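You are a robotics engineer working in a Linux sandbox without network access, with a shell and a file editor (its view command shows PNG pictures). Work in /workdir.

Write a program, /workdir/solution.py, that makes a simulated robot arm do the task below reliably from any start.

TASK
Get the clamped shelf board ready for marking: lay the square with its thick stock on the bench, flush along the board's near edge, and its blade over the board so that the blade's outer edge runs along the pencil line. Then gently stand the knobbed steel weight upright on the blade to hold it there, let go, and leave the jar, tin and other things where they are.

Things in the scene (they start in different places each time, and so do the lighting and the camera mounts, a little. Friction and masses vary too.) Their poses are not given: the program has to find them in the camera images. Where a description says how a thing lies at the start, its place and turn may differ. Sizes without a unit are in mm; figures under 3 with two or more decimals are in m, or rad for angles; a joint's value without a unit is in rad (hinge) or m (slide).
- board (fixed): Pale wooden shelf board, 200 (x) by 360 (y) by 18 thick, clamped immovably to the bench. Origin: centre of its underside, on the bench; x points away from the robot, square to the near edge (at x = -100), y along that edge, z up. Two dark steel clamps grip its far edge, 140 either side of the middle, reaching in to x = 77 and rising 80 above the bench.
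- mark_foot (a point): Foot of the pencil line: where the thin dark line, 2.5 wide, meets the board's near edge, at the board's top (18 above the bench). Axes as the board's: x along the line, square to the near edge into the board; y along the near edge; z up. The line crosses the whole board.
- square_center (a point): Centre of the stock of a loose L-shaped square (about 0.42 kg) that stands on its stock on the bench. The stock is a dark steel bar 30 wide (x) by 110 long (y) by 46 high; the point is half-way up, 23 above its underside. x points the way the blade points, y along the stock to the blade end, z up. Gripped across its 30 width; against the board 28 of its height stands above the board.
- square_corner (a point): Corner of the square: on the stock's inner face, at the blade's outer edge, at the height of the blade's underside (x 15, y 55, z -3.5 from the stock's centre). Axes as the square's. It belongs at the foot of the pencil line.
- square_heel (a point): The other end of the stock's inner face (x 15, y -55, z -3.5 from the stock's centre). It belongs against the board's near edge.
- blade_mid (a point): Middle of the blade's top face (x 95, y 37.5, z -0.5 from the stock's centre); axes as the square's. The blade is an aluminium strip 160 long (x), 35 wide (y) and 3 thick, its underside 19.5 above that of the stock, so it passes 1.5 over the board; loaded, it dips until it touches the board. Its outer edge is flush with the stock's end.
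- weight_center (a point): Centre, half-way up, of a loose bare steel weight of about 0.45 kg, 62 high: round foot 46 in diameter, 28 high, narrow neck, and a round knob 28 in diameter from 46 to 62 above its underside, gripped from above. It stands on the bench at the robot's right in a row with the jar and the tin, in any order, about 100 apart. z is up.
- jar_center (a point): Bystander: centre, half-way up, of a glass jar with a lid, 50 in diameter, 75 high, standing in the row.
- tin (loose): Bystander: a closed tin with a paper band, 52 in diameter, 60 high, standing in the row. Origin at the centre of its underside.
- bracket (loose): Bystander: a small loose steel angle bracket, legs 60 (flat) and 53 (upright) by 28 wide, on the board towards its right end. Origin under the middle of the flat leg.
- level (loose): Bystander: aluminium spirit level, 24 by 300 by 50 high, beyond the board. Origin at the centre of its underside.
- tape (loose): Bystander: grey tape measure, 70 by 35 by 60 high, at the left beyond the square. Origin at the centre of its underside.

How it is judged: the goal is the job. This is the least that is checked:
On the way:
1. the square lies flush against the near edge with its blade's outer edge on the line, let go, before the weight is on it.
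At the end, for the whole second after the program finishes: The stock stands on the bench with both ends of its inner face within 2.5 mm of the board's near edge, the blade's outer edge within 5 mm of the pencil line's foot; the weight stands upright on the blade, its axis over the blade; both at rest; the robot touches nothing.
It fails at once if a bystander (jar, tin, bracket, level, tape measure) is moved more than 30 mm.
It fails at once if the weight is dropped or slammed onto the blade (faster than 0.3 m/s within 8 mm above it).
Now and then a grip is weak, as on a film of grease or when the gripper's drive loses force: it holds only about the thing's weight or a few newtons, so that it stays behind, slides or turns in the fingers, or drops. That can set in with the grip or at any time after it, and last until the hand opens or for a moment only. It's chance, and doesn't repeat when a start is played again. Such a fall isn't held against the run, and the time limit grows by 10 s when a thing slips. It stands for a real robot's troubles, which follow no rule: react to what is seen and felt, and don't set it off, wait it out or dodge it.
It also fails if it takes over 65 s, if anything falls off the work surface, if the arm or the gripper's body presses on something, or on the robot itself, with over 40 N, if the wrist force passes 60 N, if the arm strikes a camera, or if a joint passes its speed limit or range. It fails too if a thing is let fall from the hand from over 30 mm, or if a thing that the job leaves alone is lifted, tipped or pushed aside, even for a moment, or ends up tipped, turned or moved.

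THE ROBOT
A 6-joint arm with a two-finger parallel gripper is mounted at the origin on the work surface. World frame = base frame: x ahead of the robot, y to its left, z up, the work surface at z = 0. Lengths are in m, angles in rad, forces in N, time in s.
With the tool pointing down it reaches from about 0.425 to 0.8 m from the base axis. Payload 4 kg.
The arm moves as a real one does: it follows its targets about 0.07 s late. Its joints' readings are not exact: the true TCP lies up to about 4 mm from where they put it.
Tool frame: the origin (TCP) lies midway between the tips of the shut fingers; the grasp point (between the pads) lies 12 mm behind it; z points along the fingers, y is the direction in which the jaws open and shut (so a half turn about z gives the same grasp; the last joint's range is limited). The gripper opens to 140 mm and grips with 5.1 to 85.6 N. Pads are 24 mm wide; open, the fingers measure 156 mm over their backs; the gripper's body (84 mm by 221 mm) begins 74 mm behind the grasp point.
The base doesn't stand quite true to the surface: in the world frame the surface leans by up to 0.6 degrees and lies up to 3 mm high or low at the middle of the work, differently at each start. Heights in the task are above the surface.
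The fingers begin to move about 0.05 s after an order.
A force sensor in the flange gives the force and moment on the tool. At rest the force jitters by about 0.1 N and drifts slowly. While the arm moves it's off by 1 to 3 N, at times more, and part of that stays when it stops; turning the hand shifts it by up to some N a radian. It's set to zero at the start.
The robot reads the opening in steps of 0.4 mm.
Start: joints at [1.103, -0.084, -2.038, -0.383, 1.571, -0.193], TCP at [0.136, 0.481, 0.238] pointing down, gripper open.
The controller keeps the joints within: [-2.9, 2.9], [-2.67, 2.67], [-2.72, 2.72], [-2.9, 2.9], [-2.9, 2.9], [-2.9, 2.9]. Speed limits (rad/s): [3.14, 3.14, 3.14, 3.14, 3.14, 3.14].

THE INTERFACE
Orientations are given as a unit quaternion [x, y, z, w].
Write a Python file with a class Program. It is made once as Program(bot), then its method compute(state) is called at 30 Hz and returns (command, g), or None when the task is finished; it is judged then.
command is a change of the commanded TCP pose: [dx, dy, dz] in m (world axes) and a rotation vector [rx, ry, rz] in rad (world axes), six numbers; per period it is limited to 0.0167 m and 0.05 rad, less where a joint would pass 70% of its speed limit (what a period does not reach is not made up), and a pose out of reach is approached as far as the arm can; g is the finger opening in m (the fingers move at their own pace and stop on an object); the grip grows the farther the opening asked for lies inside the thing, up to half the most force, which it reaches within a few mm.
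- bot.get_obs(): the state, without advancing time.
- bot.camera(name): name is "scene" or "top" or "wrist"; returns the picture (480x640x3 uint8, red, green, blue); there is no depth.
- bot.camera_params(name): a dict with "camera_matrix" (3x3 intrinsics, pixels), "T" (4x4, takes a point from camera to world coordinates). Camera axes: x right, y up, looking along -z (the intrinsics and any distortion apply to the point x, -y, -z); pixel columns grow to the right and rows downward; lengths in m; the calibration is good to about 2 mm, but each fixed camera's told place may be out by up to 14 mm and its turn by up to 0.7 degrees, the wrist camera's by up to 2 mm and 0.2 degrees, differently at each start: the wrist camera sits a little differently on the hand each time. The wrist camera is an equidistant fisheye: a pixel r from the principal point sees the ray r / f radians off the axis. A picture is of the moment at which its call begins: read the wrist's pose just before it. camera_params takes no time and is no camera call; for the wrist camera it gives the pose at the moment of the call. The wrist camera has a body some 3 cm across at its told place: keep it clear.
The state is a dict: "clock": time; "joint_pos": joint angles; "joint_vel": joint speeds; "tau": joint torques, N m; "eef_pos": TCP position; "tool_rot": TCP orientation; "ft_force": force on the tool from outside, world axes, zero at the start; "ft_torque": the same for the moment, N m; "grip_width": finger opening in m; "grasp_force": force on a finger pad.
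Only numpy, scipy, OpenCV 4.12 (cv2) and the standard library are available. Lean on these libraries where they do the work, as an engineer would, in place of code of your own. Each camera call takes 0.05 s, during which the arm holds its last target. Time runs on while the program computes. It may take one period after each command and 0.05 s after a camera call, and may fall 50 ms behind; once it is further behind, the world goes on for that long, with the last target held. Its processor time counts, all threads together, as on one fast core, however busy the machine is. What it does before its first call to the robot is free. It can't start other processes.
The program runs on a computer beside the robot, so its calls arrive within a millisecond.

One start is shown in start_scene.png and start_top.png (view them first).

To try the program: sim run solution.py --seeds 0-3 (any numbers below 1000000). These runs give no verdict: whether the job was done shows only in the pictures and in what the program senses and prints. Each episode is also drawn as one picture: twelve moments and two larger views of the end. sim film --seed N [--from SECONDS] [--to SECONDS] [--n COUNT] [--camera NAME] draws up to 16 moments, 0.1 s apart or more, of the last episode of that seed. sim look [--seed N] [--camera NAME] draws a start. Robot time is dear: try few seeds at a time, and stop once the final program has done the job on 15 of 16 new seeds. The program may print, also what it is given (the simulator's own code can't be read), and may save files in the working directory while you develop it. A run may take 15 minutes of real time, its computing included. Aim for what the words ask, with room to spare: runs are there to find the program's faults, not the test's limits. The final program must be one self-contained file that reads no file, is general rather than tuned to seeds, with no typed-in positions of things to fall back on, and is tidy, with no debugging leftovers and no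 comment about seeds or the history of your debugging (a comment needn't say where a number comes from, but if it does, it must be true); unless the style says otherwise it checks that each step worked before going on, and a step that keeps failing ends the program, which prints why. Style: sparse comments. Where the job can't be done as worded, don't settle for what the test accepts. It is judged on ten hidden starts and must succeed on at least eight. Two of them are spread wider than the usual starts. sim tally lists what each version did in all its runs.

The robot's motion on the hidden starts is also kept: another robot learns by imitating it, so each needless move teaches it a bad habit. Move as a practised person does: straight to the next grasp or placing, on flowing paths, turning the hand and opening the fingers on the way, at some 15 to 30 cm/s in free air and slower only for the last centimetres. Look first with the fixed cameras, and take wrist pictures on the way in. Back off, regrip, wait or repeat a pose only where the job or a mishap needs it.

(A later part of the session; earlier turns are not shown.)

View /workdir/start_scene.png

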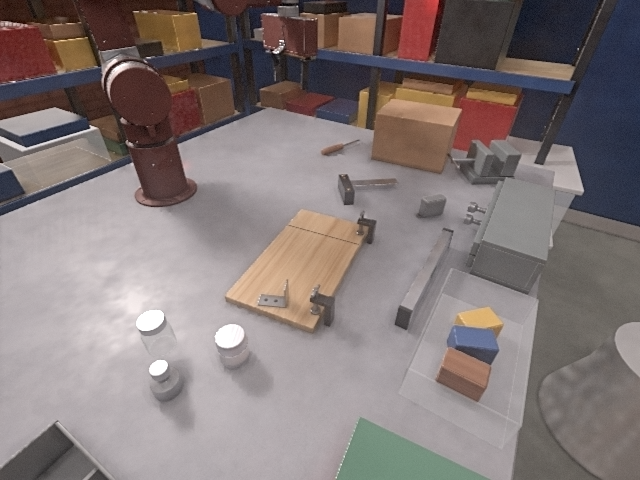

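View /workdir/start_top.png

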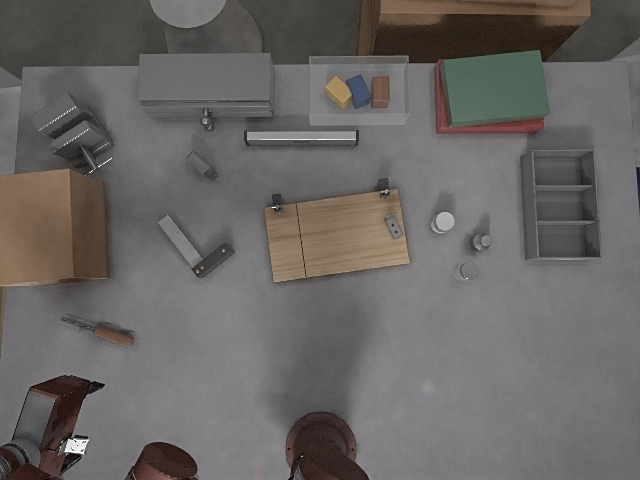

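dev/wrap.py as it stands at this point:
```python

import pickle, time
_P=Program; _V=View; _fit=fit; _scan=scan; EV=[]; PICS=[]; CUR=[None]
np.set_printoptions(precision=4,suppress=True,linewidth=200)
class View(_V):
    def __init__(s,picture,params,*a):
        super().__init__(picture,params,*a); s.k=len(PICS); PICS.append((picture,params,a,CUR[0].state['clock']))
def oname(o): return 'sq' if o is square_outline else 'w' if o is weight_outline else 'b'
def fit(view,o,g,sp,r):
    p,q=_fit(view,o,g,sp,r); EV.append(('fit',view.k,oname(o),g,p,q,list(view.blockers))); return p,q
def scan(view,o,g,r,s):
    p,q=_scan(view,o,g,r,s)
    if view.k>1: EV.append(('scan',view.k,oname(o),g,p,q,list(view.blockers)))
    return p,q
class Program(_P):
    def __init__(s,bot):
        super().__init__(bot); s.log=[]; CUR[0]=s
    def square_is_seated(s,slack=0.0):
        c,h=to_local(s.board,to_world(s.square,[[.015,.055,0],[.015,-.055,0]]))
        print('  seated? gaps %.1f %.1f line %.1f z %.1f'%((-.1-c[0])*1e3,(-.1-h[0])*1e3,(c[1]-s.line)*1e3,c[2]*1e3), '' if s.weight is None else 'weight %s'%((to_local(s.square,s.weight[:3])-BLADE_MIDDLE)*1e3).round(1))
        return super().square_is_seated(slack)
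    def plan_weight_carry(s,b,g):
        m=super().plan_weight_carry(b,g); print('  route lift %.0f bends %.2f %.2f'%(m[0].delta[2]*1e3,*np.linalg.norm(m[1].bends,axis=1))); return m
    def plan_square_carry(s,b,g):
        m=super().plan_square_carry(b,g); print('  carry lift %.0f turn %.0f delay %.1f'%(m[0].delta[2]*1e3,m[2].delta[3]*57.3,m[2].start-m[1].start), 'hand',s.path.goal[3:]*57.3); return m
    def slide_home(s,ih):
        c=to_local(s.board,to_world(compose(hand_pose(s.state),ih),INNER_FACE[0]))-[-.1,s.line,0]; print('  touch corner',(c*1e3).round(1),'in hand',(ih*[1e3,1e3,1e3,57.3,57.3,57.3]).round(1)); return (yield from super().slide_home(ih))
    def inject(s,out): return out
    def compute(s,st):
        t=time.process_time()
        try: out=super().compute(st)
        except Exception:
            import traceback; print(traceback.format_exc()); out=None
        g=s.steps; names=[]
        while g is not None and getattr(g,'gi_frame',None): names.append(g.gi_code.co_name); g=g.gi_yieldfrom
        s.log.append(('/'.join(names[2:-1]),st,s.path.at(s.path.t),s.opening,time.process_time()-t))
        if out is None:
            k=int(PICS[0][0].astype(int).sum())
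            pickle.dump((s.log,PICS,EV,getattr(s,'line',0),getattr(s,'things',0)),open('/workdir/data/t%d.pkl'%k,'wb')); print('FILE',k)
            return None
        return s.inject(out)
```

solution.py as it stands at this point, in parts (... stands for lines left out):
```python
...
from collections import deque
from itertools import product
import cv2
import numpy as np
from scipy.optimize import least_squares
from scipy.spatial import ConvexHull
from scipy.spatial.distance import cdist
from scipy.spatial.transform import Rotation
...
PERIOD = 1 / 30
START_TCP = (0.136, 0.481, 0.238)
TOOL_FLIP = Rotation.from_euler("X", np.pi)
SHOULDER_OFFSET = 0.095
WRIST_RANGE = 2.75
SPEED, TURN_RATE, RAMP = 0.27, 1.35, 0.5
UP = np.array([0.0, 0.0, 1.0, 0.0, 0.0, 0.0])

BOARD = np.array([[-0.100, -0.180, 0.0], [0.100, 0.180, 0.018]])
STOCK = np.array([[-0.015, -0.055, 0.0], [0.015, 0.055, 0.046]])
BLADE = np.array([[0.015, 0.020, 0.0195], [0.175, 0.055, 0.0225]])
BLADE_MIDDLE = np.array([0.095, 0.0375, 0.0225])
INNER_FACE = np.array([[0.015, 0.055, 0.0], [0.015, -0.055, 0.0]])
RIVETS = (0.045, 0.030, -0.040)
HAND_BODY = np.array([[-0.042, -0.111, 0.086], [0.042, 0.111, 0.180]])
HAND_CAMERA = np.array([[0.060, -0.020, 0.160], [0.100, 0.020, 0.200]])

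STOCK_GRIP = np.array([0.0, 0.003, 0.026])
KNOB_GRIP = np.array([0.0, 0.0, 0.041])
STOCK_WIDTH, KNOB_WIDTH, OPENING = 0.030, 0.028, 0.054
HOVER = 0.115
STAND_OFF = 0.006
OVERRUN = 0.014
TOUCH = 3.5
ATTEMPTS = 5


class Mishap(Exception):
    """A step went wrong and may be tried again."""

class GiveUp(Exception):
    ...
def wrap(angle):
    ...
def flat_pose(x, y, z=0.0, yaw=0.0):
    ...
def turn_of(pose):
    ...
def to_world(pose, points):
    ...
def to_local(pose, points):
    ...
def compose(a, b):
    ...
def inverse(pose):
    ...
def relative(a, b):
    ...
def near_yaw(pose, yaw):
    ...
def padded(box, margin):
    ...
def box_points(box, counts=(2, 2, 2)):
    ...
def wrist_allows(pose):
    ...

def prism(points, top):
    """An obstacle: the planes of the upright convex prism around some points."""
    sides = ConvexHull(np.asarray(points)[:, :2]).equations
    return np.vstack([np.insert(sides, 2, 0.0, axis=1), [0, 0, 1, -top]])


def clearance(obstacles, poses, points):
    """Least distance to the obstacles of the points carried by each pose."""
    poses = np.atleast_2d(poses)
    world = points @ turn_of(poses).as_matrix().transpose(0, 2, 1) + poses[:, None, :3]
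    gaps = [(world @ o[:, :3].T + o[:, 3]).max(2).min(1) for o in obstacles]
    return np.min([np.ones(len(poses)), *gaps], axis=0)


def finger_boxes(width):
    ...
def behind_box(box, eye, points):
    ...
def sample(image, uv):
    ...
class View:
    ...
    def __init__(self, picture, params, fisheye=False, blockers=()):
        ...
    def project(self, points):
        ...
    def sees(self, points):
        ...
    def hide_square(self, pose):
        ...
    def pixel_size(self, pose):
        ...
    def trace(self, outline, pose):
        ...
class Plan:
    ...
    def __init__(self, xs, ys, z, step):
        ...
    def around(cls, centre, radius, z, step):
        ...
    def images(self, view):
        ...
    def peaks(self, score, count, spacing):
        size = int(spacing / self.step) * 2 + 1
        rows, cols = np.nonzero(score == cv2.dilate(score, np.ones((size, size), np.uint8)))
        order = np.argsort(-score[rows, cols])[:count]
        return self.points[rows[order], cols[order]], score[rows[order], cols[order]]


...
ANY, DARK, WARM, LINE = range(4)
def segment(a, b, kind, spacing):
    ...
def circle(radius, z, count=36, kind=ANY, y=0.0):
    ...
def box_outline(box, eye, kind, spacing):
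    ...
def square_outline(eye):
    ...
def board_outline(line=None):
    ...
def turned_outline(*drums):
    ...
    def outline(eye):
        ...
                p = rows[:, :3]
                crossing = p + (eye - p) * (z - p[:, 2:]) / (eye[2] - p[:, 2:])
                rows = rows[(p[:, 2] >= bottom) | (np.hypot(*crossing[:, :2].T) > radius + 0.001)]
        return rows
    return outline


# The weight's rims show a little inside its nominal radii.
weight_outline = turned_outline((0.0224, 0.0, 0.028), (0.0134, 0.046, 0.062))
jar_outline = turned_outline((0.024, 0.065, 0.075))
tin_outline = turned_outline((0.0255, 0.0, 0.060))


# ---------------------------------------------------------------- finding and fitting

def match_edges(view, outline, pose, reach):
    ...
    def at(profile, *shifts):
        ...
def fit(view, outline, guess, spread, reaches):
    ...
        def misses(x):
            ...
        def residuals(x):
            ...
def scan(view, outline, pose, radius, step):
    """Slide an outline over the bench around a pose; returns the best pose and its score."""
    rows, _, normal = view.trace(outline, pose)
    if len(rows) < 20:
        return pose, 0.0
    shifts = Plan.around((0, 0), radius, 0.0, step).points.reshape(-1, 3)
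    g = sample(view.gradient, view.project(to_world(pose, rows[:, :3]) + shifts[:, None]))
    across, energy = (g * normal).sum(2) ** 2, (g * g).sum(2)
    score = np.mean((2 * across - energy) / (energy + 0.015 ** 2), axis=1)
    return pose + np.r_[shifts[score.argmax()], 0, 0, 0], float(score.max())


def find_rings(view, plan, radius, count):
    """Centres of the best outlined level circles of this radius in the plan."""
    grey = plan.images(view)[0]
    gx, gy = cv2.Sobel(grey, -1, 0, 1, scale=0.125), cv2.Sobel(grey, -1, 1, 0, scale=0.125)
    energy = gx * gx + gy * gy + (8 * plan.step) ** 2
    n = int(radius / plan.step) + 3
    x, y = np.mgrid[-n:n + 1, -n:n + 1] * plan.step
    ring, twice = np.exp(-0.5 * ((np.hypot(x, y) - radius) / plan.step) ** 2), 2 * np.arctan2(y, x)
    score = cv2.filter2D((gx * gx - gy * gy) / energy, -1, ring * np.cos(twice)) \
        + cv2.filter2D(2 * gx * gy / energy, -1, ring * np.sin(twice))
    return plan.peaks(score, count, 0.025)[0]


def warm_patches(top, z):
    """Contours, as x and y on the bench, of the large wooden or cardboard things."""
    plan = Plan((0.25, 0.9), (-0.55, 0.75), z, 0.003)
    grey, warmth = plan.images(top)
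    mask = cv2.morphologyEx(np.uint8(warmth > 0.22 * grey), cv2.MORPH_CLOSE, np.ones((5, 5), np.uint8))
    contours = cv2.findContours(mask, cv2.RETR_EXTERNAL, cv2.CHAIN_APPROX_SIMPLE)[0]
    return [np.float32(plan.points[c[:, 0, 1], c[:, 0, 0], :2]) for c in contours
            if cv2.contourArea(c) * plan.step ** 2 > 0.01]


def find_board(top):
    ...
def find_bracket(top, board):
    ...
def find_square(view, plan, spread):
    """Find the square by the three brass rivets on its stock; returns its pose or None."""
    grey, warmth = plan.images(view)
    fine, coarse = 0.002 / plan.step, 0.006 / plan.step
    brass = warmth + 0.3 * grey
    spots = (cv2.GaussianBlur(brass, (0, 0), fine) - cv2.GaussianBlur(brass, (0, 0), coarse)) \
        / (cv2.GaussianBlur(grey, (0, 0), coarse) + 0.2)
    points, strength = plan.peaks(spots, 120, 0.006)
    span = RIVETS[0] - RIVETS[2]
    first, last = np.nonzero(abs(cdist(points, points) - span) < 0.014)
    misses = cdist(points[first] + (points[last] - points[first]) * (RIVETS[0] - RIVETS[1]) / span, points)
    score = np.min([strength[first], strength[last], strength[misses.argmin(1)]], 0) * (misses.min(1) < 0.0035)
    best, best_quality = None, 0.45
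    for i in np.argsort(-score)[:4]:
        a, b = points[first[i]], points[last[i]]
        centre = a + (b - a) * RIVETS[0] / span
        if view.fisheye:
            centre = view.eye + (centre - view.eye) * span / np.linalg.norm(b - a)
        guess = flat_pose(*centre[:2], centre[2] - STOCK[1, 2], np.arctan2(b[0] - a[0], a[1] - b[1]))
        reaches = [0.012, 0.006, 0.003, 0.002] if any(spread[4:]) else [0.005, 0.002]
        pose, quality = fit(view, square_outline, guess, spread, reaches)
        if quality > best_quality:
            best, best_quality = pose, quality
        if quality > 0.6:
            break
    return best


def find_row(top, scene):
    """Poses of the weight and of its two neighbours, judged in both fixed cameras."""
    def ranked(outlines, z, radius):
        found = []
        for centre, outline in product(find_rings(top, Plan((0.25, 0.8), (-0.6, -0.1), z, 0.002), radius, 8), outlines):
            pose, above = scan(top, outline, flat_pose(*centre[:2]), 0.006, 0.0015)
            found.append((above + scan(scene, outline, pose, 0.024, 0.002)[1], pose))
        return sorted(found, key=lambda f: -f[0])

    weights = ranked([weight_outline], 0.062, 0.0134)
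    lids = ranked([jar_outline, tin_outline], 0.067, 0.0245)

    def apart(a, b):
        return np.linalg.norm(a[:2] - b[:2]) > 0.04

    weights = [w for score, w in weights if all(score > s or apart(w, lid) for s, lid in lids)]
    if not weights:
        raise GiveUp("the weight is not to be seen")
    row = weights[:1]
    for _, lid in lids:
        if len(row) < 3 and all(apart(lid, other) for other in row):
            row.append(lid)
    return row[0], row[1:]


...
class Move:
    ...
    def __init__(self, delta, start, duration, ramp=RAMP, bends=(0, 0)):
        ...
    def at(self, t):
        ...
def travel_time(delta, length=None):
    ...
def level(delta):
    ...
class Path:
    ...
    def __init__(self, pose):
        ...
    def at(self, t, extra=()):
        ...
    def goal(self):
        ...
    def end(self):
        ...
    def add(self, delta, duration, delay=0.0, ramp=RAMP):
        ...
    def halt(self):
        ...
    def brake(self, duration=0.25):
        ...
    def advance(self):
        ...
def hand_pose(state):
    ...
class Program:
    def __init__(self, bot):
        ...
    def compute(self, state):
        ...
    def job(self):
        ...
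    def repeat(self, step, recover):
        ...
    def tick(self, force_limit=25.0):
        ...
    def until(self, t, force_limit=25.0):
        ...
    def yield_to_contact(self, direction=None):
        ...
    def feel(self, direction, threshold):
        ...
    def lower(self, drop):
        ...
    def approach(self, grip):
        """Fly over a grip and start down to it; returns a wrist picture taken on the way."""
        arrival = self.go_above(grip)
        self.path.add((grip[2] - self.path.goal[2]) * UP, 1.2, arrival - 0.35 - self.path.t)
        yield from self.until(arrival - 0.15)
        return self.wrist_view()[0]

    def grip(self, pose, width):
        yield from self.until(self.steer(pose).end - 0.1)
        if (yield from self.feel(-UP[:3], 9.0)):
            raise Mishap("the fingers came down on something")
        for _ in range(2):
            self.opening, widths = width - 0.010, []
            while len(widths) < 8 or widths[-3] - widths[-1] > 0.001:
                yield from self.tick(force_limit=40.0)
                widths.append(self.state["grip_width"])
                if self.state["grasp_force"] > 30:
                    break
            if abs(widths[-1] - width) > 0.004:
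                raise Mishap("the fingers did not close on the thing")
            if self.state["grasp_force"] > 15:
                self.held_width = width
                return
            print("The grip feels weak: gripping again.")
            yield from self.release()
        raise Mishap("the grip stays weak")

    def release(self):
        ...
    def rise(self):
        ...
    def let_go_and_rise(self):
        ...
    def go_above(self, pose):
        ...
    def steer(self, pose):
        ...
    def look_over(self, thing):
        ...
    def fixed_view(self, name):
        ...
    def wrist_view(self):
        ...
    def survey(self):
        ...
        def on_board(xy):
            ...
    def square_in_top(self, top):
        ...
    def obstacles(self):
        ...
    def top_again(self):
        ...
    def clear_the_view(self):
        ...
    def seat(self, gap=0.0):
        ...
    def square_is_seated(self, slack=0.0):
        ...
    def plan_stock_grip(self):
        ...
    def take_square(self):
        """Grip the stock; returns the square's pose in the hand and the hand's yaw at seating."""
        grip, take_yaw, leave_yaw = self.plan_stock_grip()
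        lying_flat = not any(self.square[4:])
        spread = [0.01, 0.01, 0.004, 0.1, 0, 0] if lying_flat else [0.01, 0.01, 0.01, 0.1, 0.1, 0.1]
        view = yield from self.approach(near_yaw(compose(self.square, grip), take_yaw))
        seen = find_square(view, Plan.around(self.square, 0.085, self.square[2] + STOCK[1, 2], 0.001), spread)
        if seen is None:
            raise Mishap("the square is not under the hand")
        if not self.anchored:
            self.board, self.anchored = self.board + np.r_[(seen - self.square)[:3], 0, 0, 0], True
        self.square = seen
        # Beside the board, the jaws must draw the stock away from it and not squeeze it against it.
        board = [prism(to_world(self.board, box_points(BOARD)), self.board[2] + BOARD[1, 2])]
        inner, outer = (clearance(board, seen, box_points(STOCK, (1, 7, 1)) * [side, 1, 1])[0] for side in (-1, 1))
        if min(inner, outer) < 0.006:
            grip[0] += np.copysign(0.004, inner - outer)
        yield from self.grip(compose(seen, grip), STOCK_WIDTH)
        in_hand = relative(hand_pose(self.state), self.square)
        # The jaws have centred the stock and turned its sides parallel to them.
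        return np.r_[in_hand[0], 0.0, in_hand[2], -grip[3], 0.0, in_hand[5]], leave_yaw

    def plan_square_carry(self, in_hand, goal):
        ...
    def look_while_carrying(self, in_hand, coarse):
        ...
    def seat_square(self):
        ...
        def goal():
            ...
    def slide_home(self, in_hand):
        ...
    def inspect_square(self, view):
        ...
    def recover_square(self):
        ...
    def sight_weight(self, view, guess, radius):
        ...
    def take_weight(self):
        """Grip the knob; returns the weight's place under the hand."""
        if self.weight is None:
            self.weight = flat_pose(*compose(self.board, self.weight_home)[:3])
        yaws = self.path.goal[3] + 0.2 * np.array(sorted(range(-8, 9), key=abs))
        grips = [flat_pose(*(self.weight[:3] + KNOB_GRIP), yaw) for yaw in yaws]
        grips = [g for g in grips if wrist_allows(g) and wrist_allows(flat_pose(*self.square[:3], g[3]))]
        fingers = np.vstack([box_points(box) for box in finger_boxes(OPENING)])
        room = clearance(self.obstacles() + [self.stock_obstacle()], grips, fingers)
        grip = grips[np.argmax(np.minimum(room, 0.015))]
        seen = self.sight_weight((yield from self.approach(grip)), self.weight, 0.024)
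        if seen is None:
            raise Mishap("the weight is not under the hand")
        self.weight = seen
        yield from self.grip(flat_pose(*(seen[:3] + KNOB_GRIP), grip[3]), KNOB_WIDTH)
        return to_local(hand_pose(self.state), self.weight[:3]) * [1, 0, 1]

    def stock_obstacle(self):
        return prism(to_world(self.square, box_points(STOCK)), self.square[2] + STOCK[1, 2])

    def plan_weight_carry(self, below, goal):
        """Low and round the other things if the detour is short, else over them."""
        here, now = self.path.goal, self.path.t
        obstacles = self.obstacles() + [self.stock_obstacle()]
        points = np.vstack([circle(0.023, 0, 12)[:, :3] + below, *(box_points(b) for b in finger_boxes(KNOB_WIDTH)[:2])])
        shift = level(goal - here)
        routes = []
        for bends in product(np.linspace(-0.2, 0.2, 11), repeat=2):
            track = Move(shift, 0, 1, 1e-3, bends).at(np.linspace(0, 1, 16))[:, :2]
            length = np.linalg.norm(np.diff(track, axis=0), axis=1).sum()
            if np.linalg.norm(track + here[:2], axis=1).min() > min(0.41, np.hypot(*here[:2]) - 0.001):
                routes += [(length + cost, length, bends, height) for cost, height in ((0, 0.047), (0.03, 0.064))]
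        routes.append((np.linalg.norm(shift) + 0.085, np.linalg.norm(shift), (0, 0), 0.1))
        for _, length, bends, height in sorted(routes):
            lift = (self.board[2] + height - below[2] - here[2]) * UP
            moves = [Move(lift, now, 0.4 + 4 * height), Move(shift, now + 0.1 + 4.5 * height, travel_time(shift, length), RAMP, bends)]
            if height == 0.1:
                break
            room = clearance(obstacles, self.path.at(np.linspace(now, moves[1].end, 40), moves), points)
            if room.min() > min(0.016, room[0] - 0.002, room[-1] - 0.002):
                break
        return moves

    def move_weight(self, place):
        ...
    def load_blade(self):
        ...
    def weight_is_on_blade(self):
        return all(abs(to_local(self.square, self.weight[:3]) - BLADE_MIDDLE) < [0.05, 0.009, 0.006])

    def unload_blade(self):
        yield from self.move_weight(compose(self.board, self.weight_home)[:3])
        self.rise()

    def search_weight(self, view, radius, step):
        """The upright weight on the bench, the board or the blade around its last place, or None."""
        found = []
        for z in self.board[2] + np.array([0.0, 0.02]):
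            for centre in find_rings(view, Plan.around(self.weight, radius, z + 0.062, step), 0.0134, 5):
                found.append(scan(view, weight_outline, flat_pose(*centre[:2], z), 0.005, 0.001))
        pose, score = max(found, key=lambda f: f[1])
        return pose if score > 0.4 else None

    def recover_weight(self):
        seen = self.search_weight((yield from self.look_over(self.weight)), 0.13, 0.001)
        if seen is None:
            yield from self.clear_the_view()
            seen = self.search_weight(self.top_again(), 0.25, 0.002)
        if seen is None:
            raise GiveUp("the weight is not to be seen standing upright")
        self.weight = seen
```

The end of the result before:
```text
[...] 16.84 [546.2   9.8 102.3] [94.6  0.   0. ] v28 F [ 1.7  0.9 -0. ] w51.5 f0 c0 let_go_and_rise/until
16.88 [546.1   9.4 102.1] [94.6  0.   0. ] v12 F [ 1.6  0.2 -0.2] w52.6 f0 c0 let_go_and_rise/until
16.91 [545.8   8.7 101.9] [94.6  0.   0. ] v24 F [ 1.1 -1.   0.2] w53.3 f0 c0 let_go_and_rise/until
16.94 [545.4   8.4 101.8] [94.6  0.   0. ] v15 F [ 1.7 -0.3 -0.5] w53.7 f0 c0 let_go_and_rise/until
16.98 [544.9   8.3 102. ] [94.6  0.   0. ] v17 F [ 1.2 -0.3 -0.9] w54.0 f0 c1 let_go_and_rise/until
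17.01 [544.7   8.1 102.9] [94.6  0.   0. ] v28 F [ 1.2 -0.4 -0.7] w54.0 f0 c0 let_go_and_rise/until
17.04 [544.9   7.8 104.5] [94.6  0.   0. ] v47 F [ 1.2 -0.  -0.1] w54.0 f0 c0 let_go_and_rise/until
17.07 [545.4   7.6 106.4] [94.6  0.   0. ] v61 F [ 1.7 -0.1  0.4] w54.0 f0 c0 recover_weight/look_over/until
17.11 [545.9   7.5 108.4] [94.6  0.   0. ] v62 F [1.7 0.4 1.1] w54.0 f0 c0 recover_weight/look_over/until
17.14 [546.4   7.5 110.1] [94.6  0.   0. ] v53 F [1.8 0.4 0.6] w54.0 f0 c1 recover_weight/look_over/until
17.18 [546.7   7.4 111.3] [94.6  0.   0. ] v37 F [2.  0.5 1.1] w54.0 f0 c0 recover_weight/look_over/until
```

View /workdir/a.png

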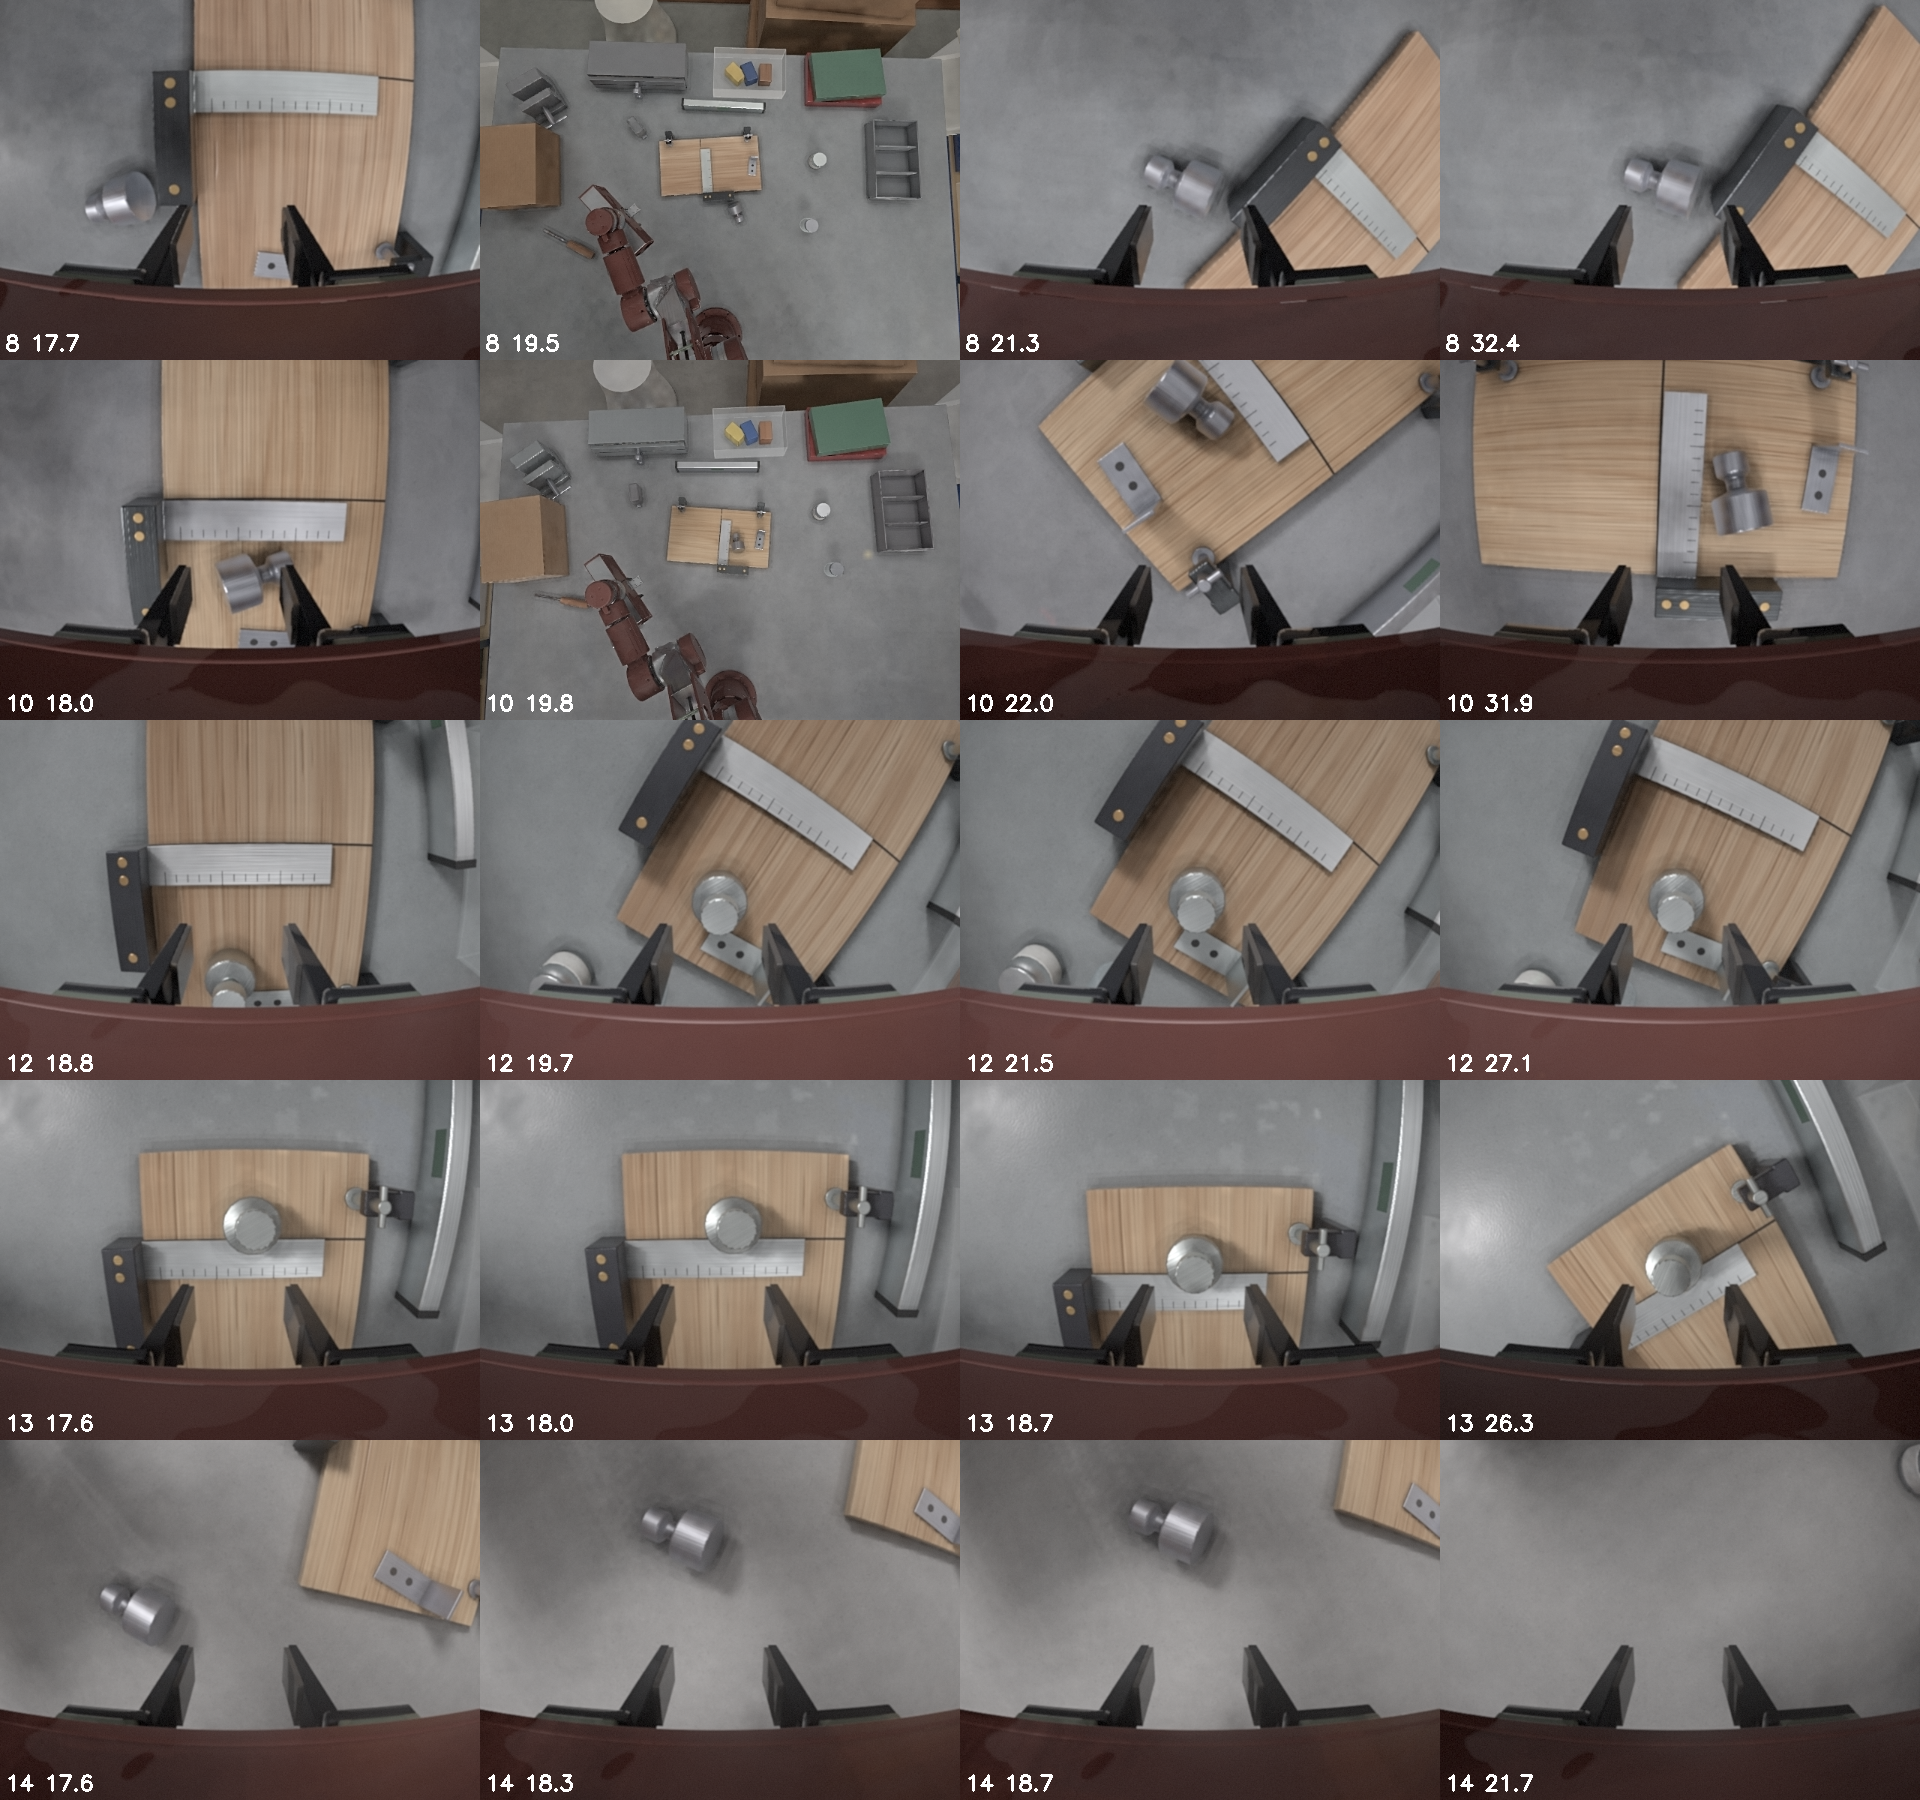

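```bash
cd /workdir; mkdir -p keep; cp data/r{8,10,12,13,14}.pkl keep/; python3 - <<'E'
s=open('solution.py').read()
def rep(a,b,n=1):
    global s
    assert s.count(a)==n,(s.count(a),a)
    s=s.replace(a,b)
def between(a,b,new):
    global s
    i=s.index(a); j=s.index(b,i) if b else len(s); s=s[:i]+new+s[j:]
between("# The weight's rims show","jar_outline =",'''def lying_outline(eye):
    """Outline of the weight on its side: origin under the knob, x from the foot to the knob."""
    axis = np.array([-KNOB_MIDDLE, 0, FOOT_RADIUS, 0, 0, 0, 0])
    towards = np.arctan2(eye[2] - FOOT_RADIUS, eye[1])
    parts = []
    for radius, bottom, top in WEIGHT_DRUMS:
        for a in (towards - np.pi / 2, towards + np.pi / 2):
            y, z = radius * np.cos(a), radius * np.sin(a)
            parts.append(segment([bottom, y, z], [top, y, z], ANY, 0.002))
        for end in (bottom, top):
            rim = circle(radius, end)[:, [2, 0, 1, 5, 3, 4, 6]]
            parts.append(rim[rim[:, 1:3] @ [np.cos(towards), np.sin(towards)] > 0])
    return np.vstack(parts) + axis


weight_outline = turned_outline(*WEIGHT_DRUMS)
''')
rep("HAND_BODY = ","""FOOT_RADIUS, KNOB_MIDDLE, WEIGHT_TOP = 0.023, 0.054, 0.062
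# Foot and knob as (radius, bottom, top); their rims show a little inside the nominal radii.
WEIGHT_DRUMS = ((0.0224, 0.0, 0.028), (0.0134, 0.046, WEIGHT_TOP))
HAND_BODY = """)
between("def find_rings(","def warm_patches",'''def find_shape(view, plan, rows, count, yaws=(0.0,)):
    """The places and yaws at which a shape, seen from above, is best outlined in the plan."""
    grey = plan.images(view)[0]
    gx, gy = cv2.Sobel(grey, -1, 0, 1, scale=0.125), cv2.Sobel(grey, -1, 1, 0, scale=0.125)
    edges = (gx + 1j * gy) ** 2 / (gx * gx + gy * gy + (8 * plan.step) ** 2)
    points, normals = rows[:, 0] + 1j * rows[:, 1], rows[:, 4] - 1j * rows[:, 3]
    n = int(abs(points).max() / plan.step) + 3
    scores = []
    for yaw in yaws:
        cells = points * np.exp(1j * yaw) / plan.step
        bx, by = (np.exp(-0.5 * (np.arange(-n, n + 1)[:, None] - c) ** 2) for c in (cells.real, cells.imag))
        kernel = bx * (normals * np.exp(1j * yaw)) ** 2 @ by.T
        scores.append(sum(cv2.filter2D(np.float32(part(edges)), -1, np.float32(part(kernel))) for part in (np.real, np.imag)))
    cells = plan.peaks(np.max(scores, axis=0), count, 0.025)
    return [flat_pose(*plan.points[cell], yaws[np.argmax([s[cell] for s in scores])]) for cell in zip(*cells)]


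''')
rep("        return self.points[rows[order], cols[order]], score[rows[order], cols[order]]","        return rows[order], cols[order]")
rep("    points, strength = plan.peaks(spots, 120, 0.006)\n","    cells = plan.peaks(spots, 120, 0.006)\n    points, strength = plan.points[cells], spots[cells]\n")
rep('''        found = []
        for centre, outline in product(find_rings(top, Plan((0.25, 0.8), (-0.6, -0.1), z, 0.002), radius, 8), outlines):
''','''        plan, found = Plan((0.25, 0.8), (-0.6, -0.1), z, 0.002), []
        for centre, outline in product(find_shape(top, plan, circle(radius, 0, 48), 8), outlines):
''')
rep("ranked([weight_outline], 0.062, 0.0134)","ranked([weight_outline], WEIGHT_TOP, WEIGHT_DRUMS[1][0])")
rep("    if len(rows) < 20:\n","    if len(rows) < 0.6 * len(outline(to_local(pose, view.eye))):\n")
rep('''    def grip(self, pose, width):
        yield from self.until(self.steer(pose).end - 0.1)
        if (yield from self.feel(-UP[:3], 9.0)):
            raise Mishap("the fingers came down on something")
''','''    def descend(self, pose):
        yield from self.until(self.steer(pose).end - 0.1)
        if (yield from self.feel(-UP[:3], 9.0)):
            raise Mishap("the fingers came down on something")

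    def grip(self, pose, width):
        yield from self.descend(pose)
''')
rep("        board = [prism(to_world(self.board, box_points(BOARD)), self.board[2] + BOARD[1, 2])]\n","        board = [solid(self.board, BOARD)]\n")
between("    def stock_obstacle","    def plan_weight_carry","")
rep("self.stock_obstacle()","solid(self.square, STOCK)",2)
rep("def clearance(",'''def solid(pose, box):
    return prism(to_world(pose, box_points(box)), pose[2] + box[1, 2])


def clearance(''')
rep("circle(0.023, 0, 12)","circle(FOOT_RADIUS, 0, 12)")
between("    def search_weight",None,'''    def search_weight(self, view, radius, step):
        """The weight on the bench or the board around its last place: (pose, whether it lies) or None."""
        taken = self.obstacles() + [solid(self.square, STOCK)]
        knob, side = circle(WEIGHT_DRUMS[1][0], 0), lying_outline(np.array([0.0, 0.0, 1.0]))
        yaws = np.arange(24) * np.pi / 12
        best, best_score = None, 0.4
        for z, lying in product((0.0, BOARD[1, 2]), (False, True)):
            outline, height = (lying_outline, FOOT_RADIUS) if lying else (weight_outline, WEIGHT_TOP)
            plan = Plan.around(self.weight, radius, self.board[2] + z + height, step)
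            for pose in find_shape(view, plan, side, 6, yaws) if lying else find_shape(view, plan, knob, 6):
                pose, score = scan(view, outline, pose - height * UP, 0.006, 0.001)
                if lying:
                    pose, _ = fit(view, outline, pose, [0.003, 0.003, 0, 0.1, 0, 0], [0.004, 0.002])
                    pose, score = scan(view, outline, pose, 0.002, 0.001)
                foot = to_world(pose, [-0.04 * lying, 0, 0])
                on_board = all(abs(to_local(self.board, foot)[:2]) < BOARD[1, :2])
                if score > best_score and on_board == (z > 0) and clearance(taken, pose, np.zeros((1, 3)))[0] > 0.005:
                    best, best_score = (pose, lying), score
        return best

    def stand_weight_up(self):
        """Pinch the lying weight's knob lightly and raise it, so that the foot swings under it."""
        grips = [self.weight + [0, 0, FOOT_RADIUS - 0.011, k * np.pi, 0, 0] for k in range(-3, 3)]
        grip = min(filter(wrist_allows, grips), key=lambda g: abs(g[3] - self.path.goal[3]))
        fingers = np.vstack([box_points(box) for box in finger_boxes(OPENING)])
        if clearance(self.obstacles(), grip, fingers)[0] < 0:
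            raise GiveUp("the weight has toppled too close to other things to be taken")
        view = yield from self.approach(grip)
        pose, _ = scan(view, lying_outline, self.weight, 0.02, 0.0015)
        pose, quality = fit(view, lying_outline, pose, [0.003, 0.003, 0, 0.1, 0, 0], [0.004, 0.002])
        moved, self.weight = pose - self.weight, pose
        if quality < 0.3 or np.linalg.norm(moved[:2]) > 0.012:
            raise Mishap("the toppled weight is not lying still under the hand")
        yield from self.descend(grip + moved)
        while self.state["grasp_force"] < PINCH_FORCE:
            self.opening = max(self.opening - 0.003, min(self.opening - 0.0002, KNOB_WIDTH + 0.001))
            if self.opening < KNOB_WIDTH - 0.006:
                raise Mishap("the fingers did not close on the knob")
            yield from self.tick()
        lift = self.path.add((np.hypot(KNOB_MIDDLE, FOOT_RADIUS) - FOOT_RADIUS + 0.002) * UP, 0.8)
        self.path.add(np.r_[to_world(pose, [-0.04, 0, 0]) - pose[:3], 0, 0, 0], 0.8, delay=0.2)
        yield from self.until(lift.end + 0.3)
        self.weight = flat_pose(*self.path.goal[:2], pose[2])
        yield from self.let_go_and_rise()

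    def recover_weight(self):
        for _ in range(3):
            found = self.search_weight((yield from self.look_over(self.weight)), 0.16, 0.0015)
            if found is None:
                yield from self.clear_the_view()
                found = self.search_weight(self.top_again(), 0.3, 0.002)
            if found is None:
                raise GiveUp("the weight is not to be seen")
            self.weight, lying = found
            if not 0.37 < np.hypot(*self.weight[:2]) < 0.81:
                raise GiveUp("the weight has rolled out of reach")
            if not lying:
                return
            print("The weight has toppled: standing it up.")
            yield from self.stand_weight_up()
        raise GiveUp("the weight cannot be stood up")
''')
rep("TOUCH = 3.5","TOUCH, PINCH_FORCE = 3.5, 4.0")
open('solution.py','w').write(s)
s=open('dev/wrap.py').read()
s=s.replace("'w' if o is weight_outline else","'w' if o is weight_outline else 'l' if o is lying_outline else").replace("if view.k>1: EV","if view.k>1 and r>.01: EV")
open('dev/wrap.py','w').write(s)
s=open('dev/show.py').read()
s=s.replace("O={","O={'l':S.lying_outline,")
open('dev/show.py','w').write(s)
E
cat > dev/t6.py <<'E'
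import sys,pickle,time; sys.path[:0]=['.','dev']
import solution as S
from solution import *
np.set_printoptions(precision=3,suppress=True,linewidth=200)
ims=[]
for k in (8,10,12,13,14):
    log,PICS,EV,line,things=pickle.load(open(f'keep/r{k}.pkl','rb'))
    p=Program(None); p.things=things
    p.board=[e[4] for e in EV if e[2]=='b'][-1]; p.square=[e[4] for e in EV if e[2]=='sq'][-1]
    P=[x for x in PICS if x[3]>16.3]; P=P[:3]+P[-1:]
    for pic,par,a,t in P:
        v=View(pic,par,*a); tt=time.time()
        st=min(log,key=lambda l:abs(l[1]['clock']-(t if a else P[0][3])))[1]; p.weight=flat_pose(*st['eef_pos'])
        if not a: v.eye=v.eye+p.board[:3]-find_board(View(*PICS[0][:2]))[0][:3]
        sc=[]; o=S.scan
        def sp(*a):
            r=o(*a); sc.append(r[1]); return r
        S.scan=sp
        f=p.search_weight(v,*((.16,.0015) if a else (.3,.002))); S.scan=o
        print(k,'%.1f'%t,f,np.sort(sc)[::-1][:7],'%.2f'%(time.time()-tt))
        im=pic[...,::-1].copy()
        if f:
            for u in v.trace(lying_outline if f[1] else weight_outline,f[0])[1]: cv2.circle(im,tuple(np.round(u*8).astype(int)),6,(0,255,0),-1,cv2.LINE_AA,3)
        ims.append(cv2.resize(im,None,fx=.75,fy=.75))
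cv2.imwrite('a.png',np.vstack([np.hstack(ims[i:i+4]) for i in range(0,20,4)]))
E
python3 dev/t6.py
```

View /workdir/a.png

```text
8 17.7 None [0.362 0.352 0.299 0.297 0.287 0.283 0.274] 0.42
8 19.5 (array([ 0.429, -0.06 , -0.005,  0.   ,  0.   ,  0.   ]), False) [0.598 0.591 0.532 0.523 0.474 0.461 0.441] 0.93
8 21.3 None [0.394 0.371 0.366 0.351 0.349 0.349 0.318] 0.41
8 32.4 None [0.36  0.357 0.355 0.34  0.334 0.317 0.317] 0.41
10 18.0 None [0.43  0.373 0.34  0.326 0.303 0.295 0.286] 0.40
10 19.8 (array([ 0.516, -0.045,  0.012,  1.513,  0.   ,  0.   ]), True) [0.563 0.556 0.555 0.548 0.502 0.451 0.447] 0.94
10 22.0 None [0.416 0.368 0.355 0.348 0.335 0.326 0.325] 0.44
10 31.9 None [0.388 0.382 0.367 0.345 0.343 0.34  0.34 ] 0.40
12 18.8 None [0.531 0.385 0.344 0.338 0.294 0.282 0.281] 0.40
12 19.7 (array([ 0.585, -0.189,  0.017,  0.   ,  0.   ,  0.   ]), False) [0.646 0.572 0.343 0.32  0.319 0.319 0.315] 0.41
12 21.5 (array([ 0.586, -0.188,  0.017,  0.   ,  0.   ,  0.   ]), False) [0.608 0.559 0.325 0.324 0.324 0.318 0.316] 0.41
12 27.1 (array([ 0.589, -0.186,  0.017,  0.   ,  0.   ,  0.   ]), False) [0.642 0.587 0.343 0.32  0.313 0.308 0.305] 0.42
13 17.6 (array([0.604, 0.013, 0.013, 0.   , 0.   , 0.   ]), False) [0.467 0.465 0.34  0.325 0.322 0.321 0.309] 0.42
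13 18.0 (array([0.604, 0.012, 0.013, 0.   , 0.   , 0.   ]), False) [0.5   0.456 0.382 0.349 0.339 0.334 0.333] 0.41
13 18.7 (array([0.603, 0.009, 0.013, 0.   , 0.   , 0.   ]), False) [0.543 0.538 0.339 0.335 0.333 0.322 0.316] 0.40
13 26.3 None [0.371 0.37  0.319 0.314 0.308 0.302 0.298] 0.41
14 17.6 None [0.36  0.34  0.321 0.306 0.271 0.262 0.257] 0.41
14 18.3 None [0.329 0.324 0.28  0.249 0.241 0.241 0.241] 0.41
14 18.7 None [0.287 0.273 0.262 0.261 0.259 0.258 0.256] 0.40
14 21.7 None [0.072 0.023 0.019 0.018 0.004 0.    0.   ] 0.32
```

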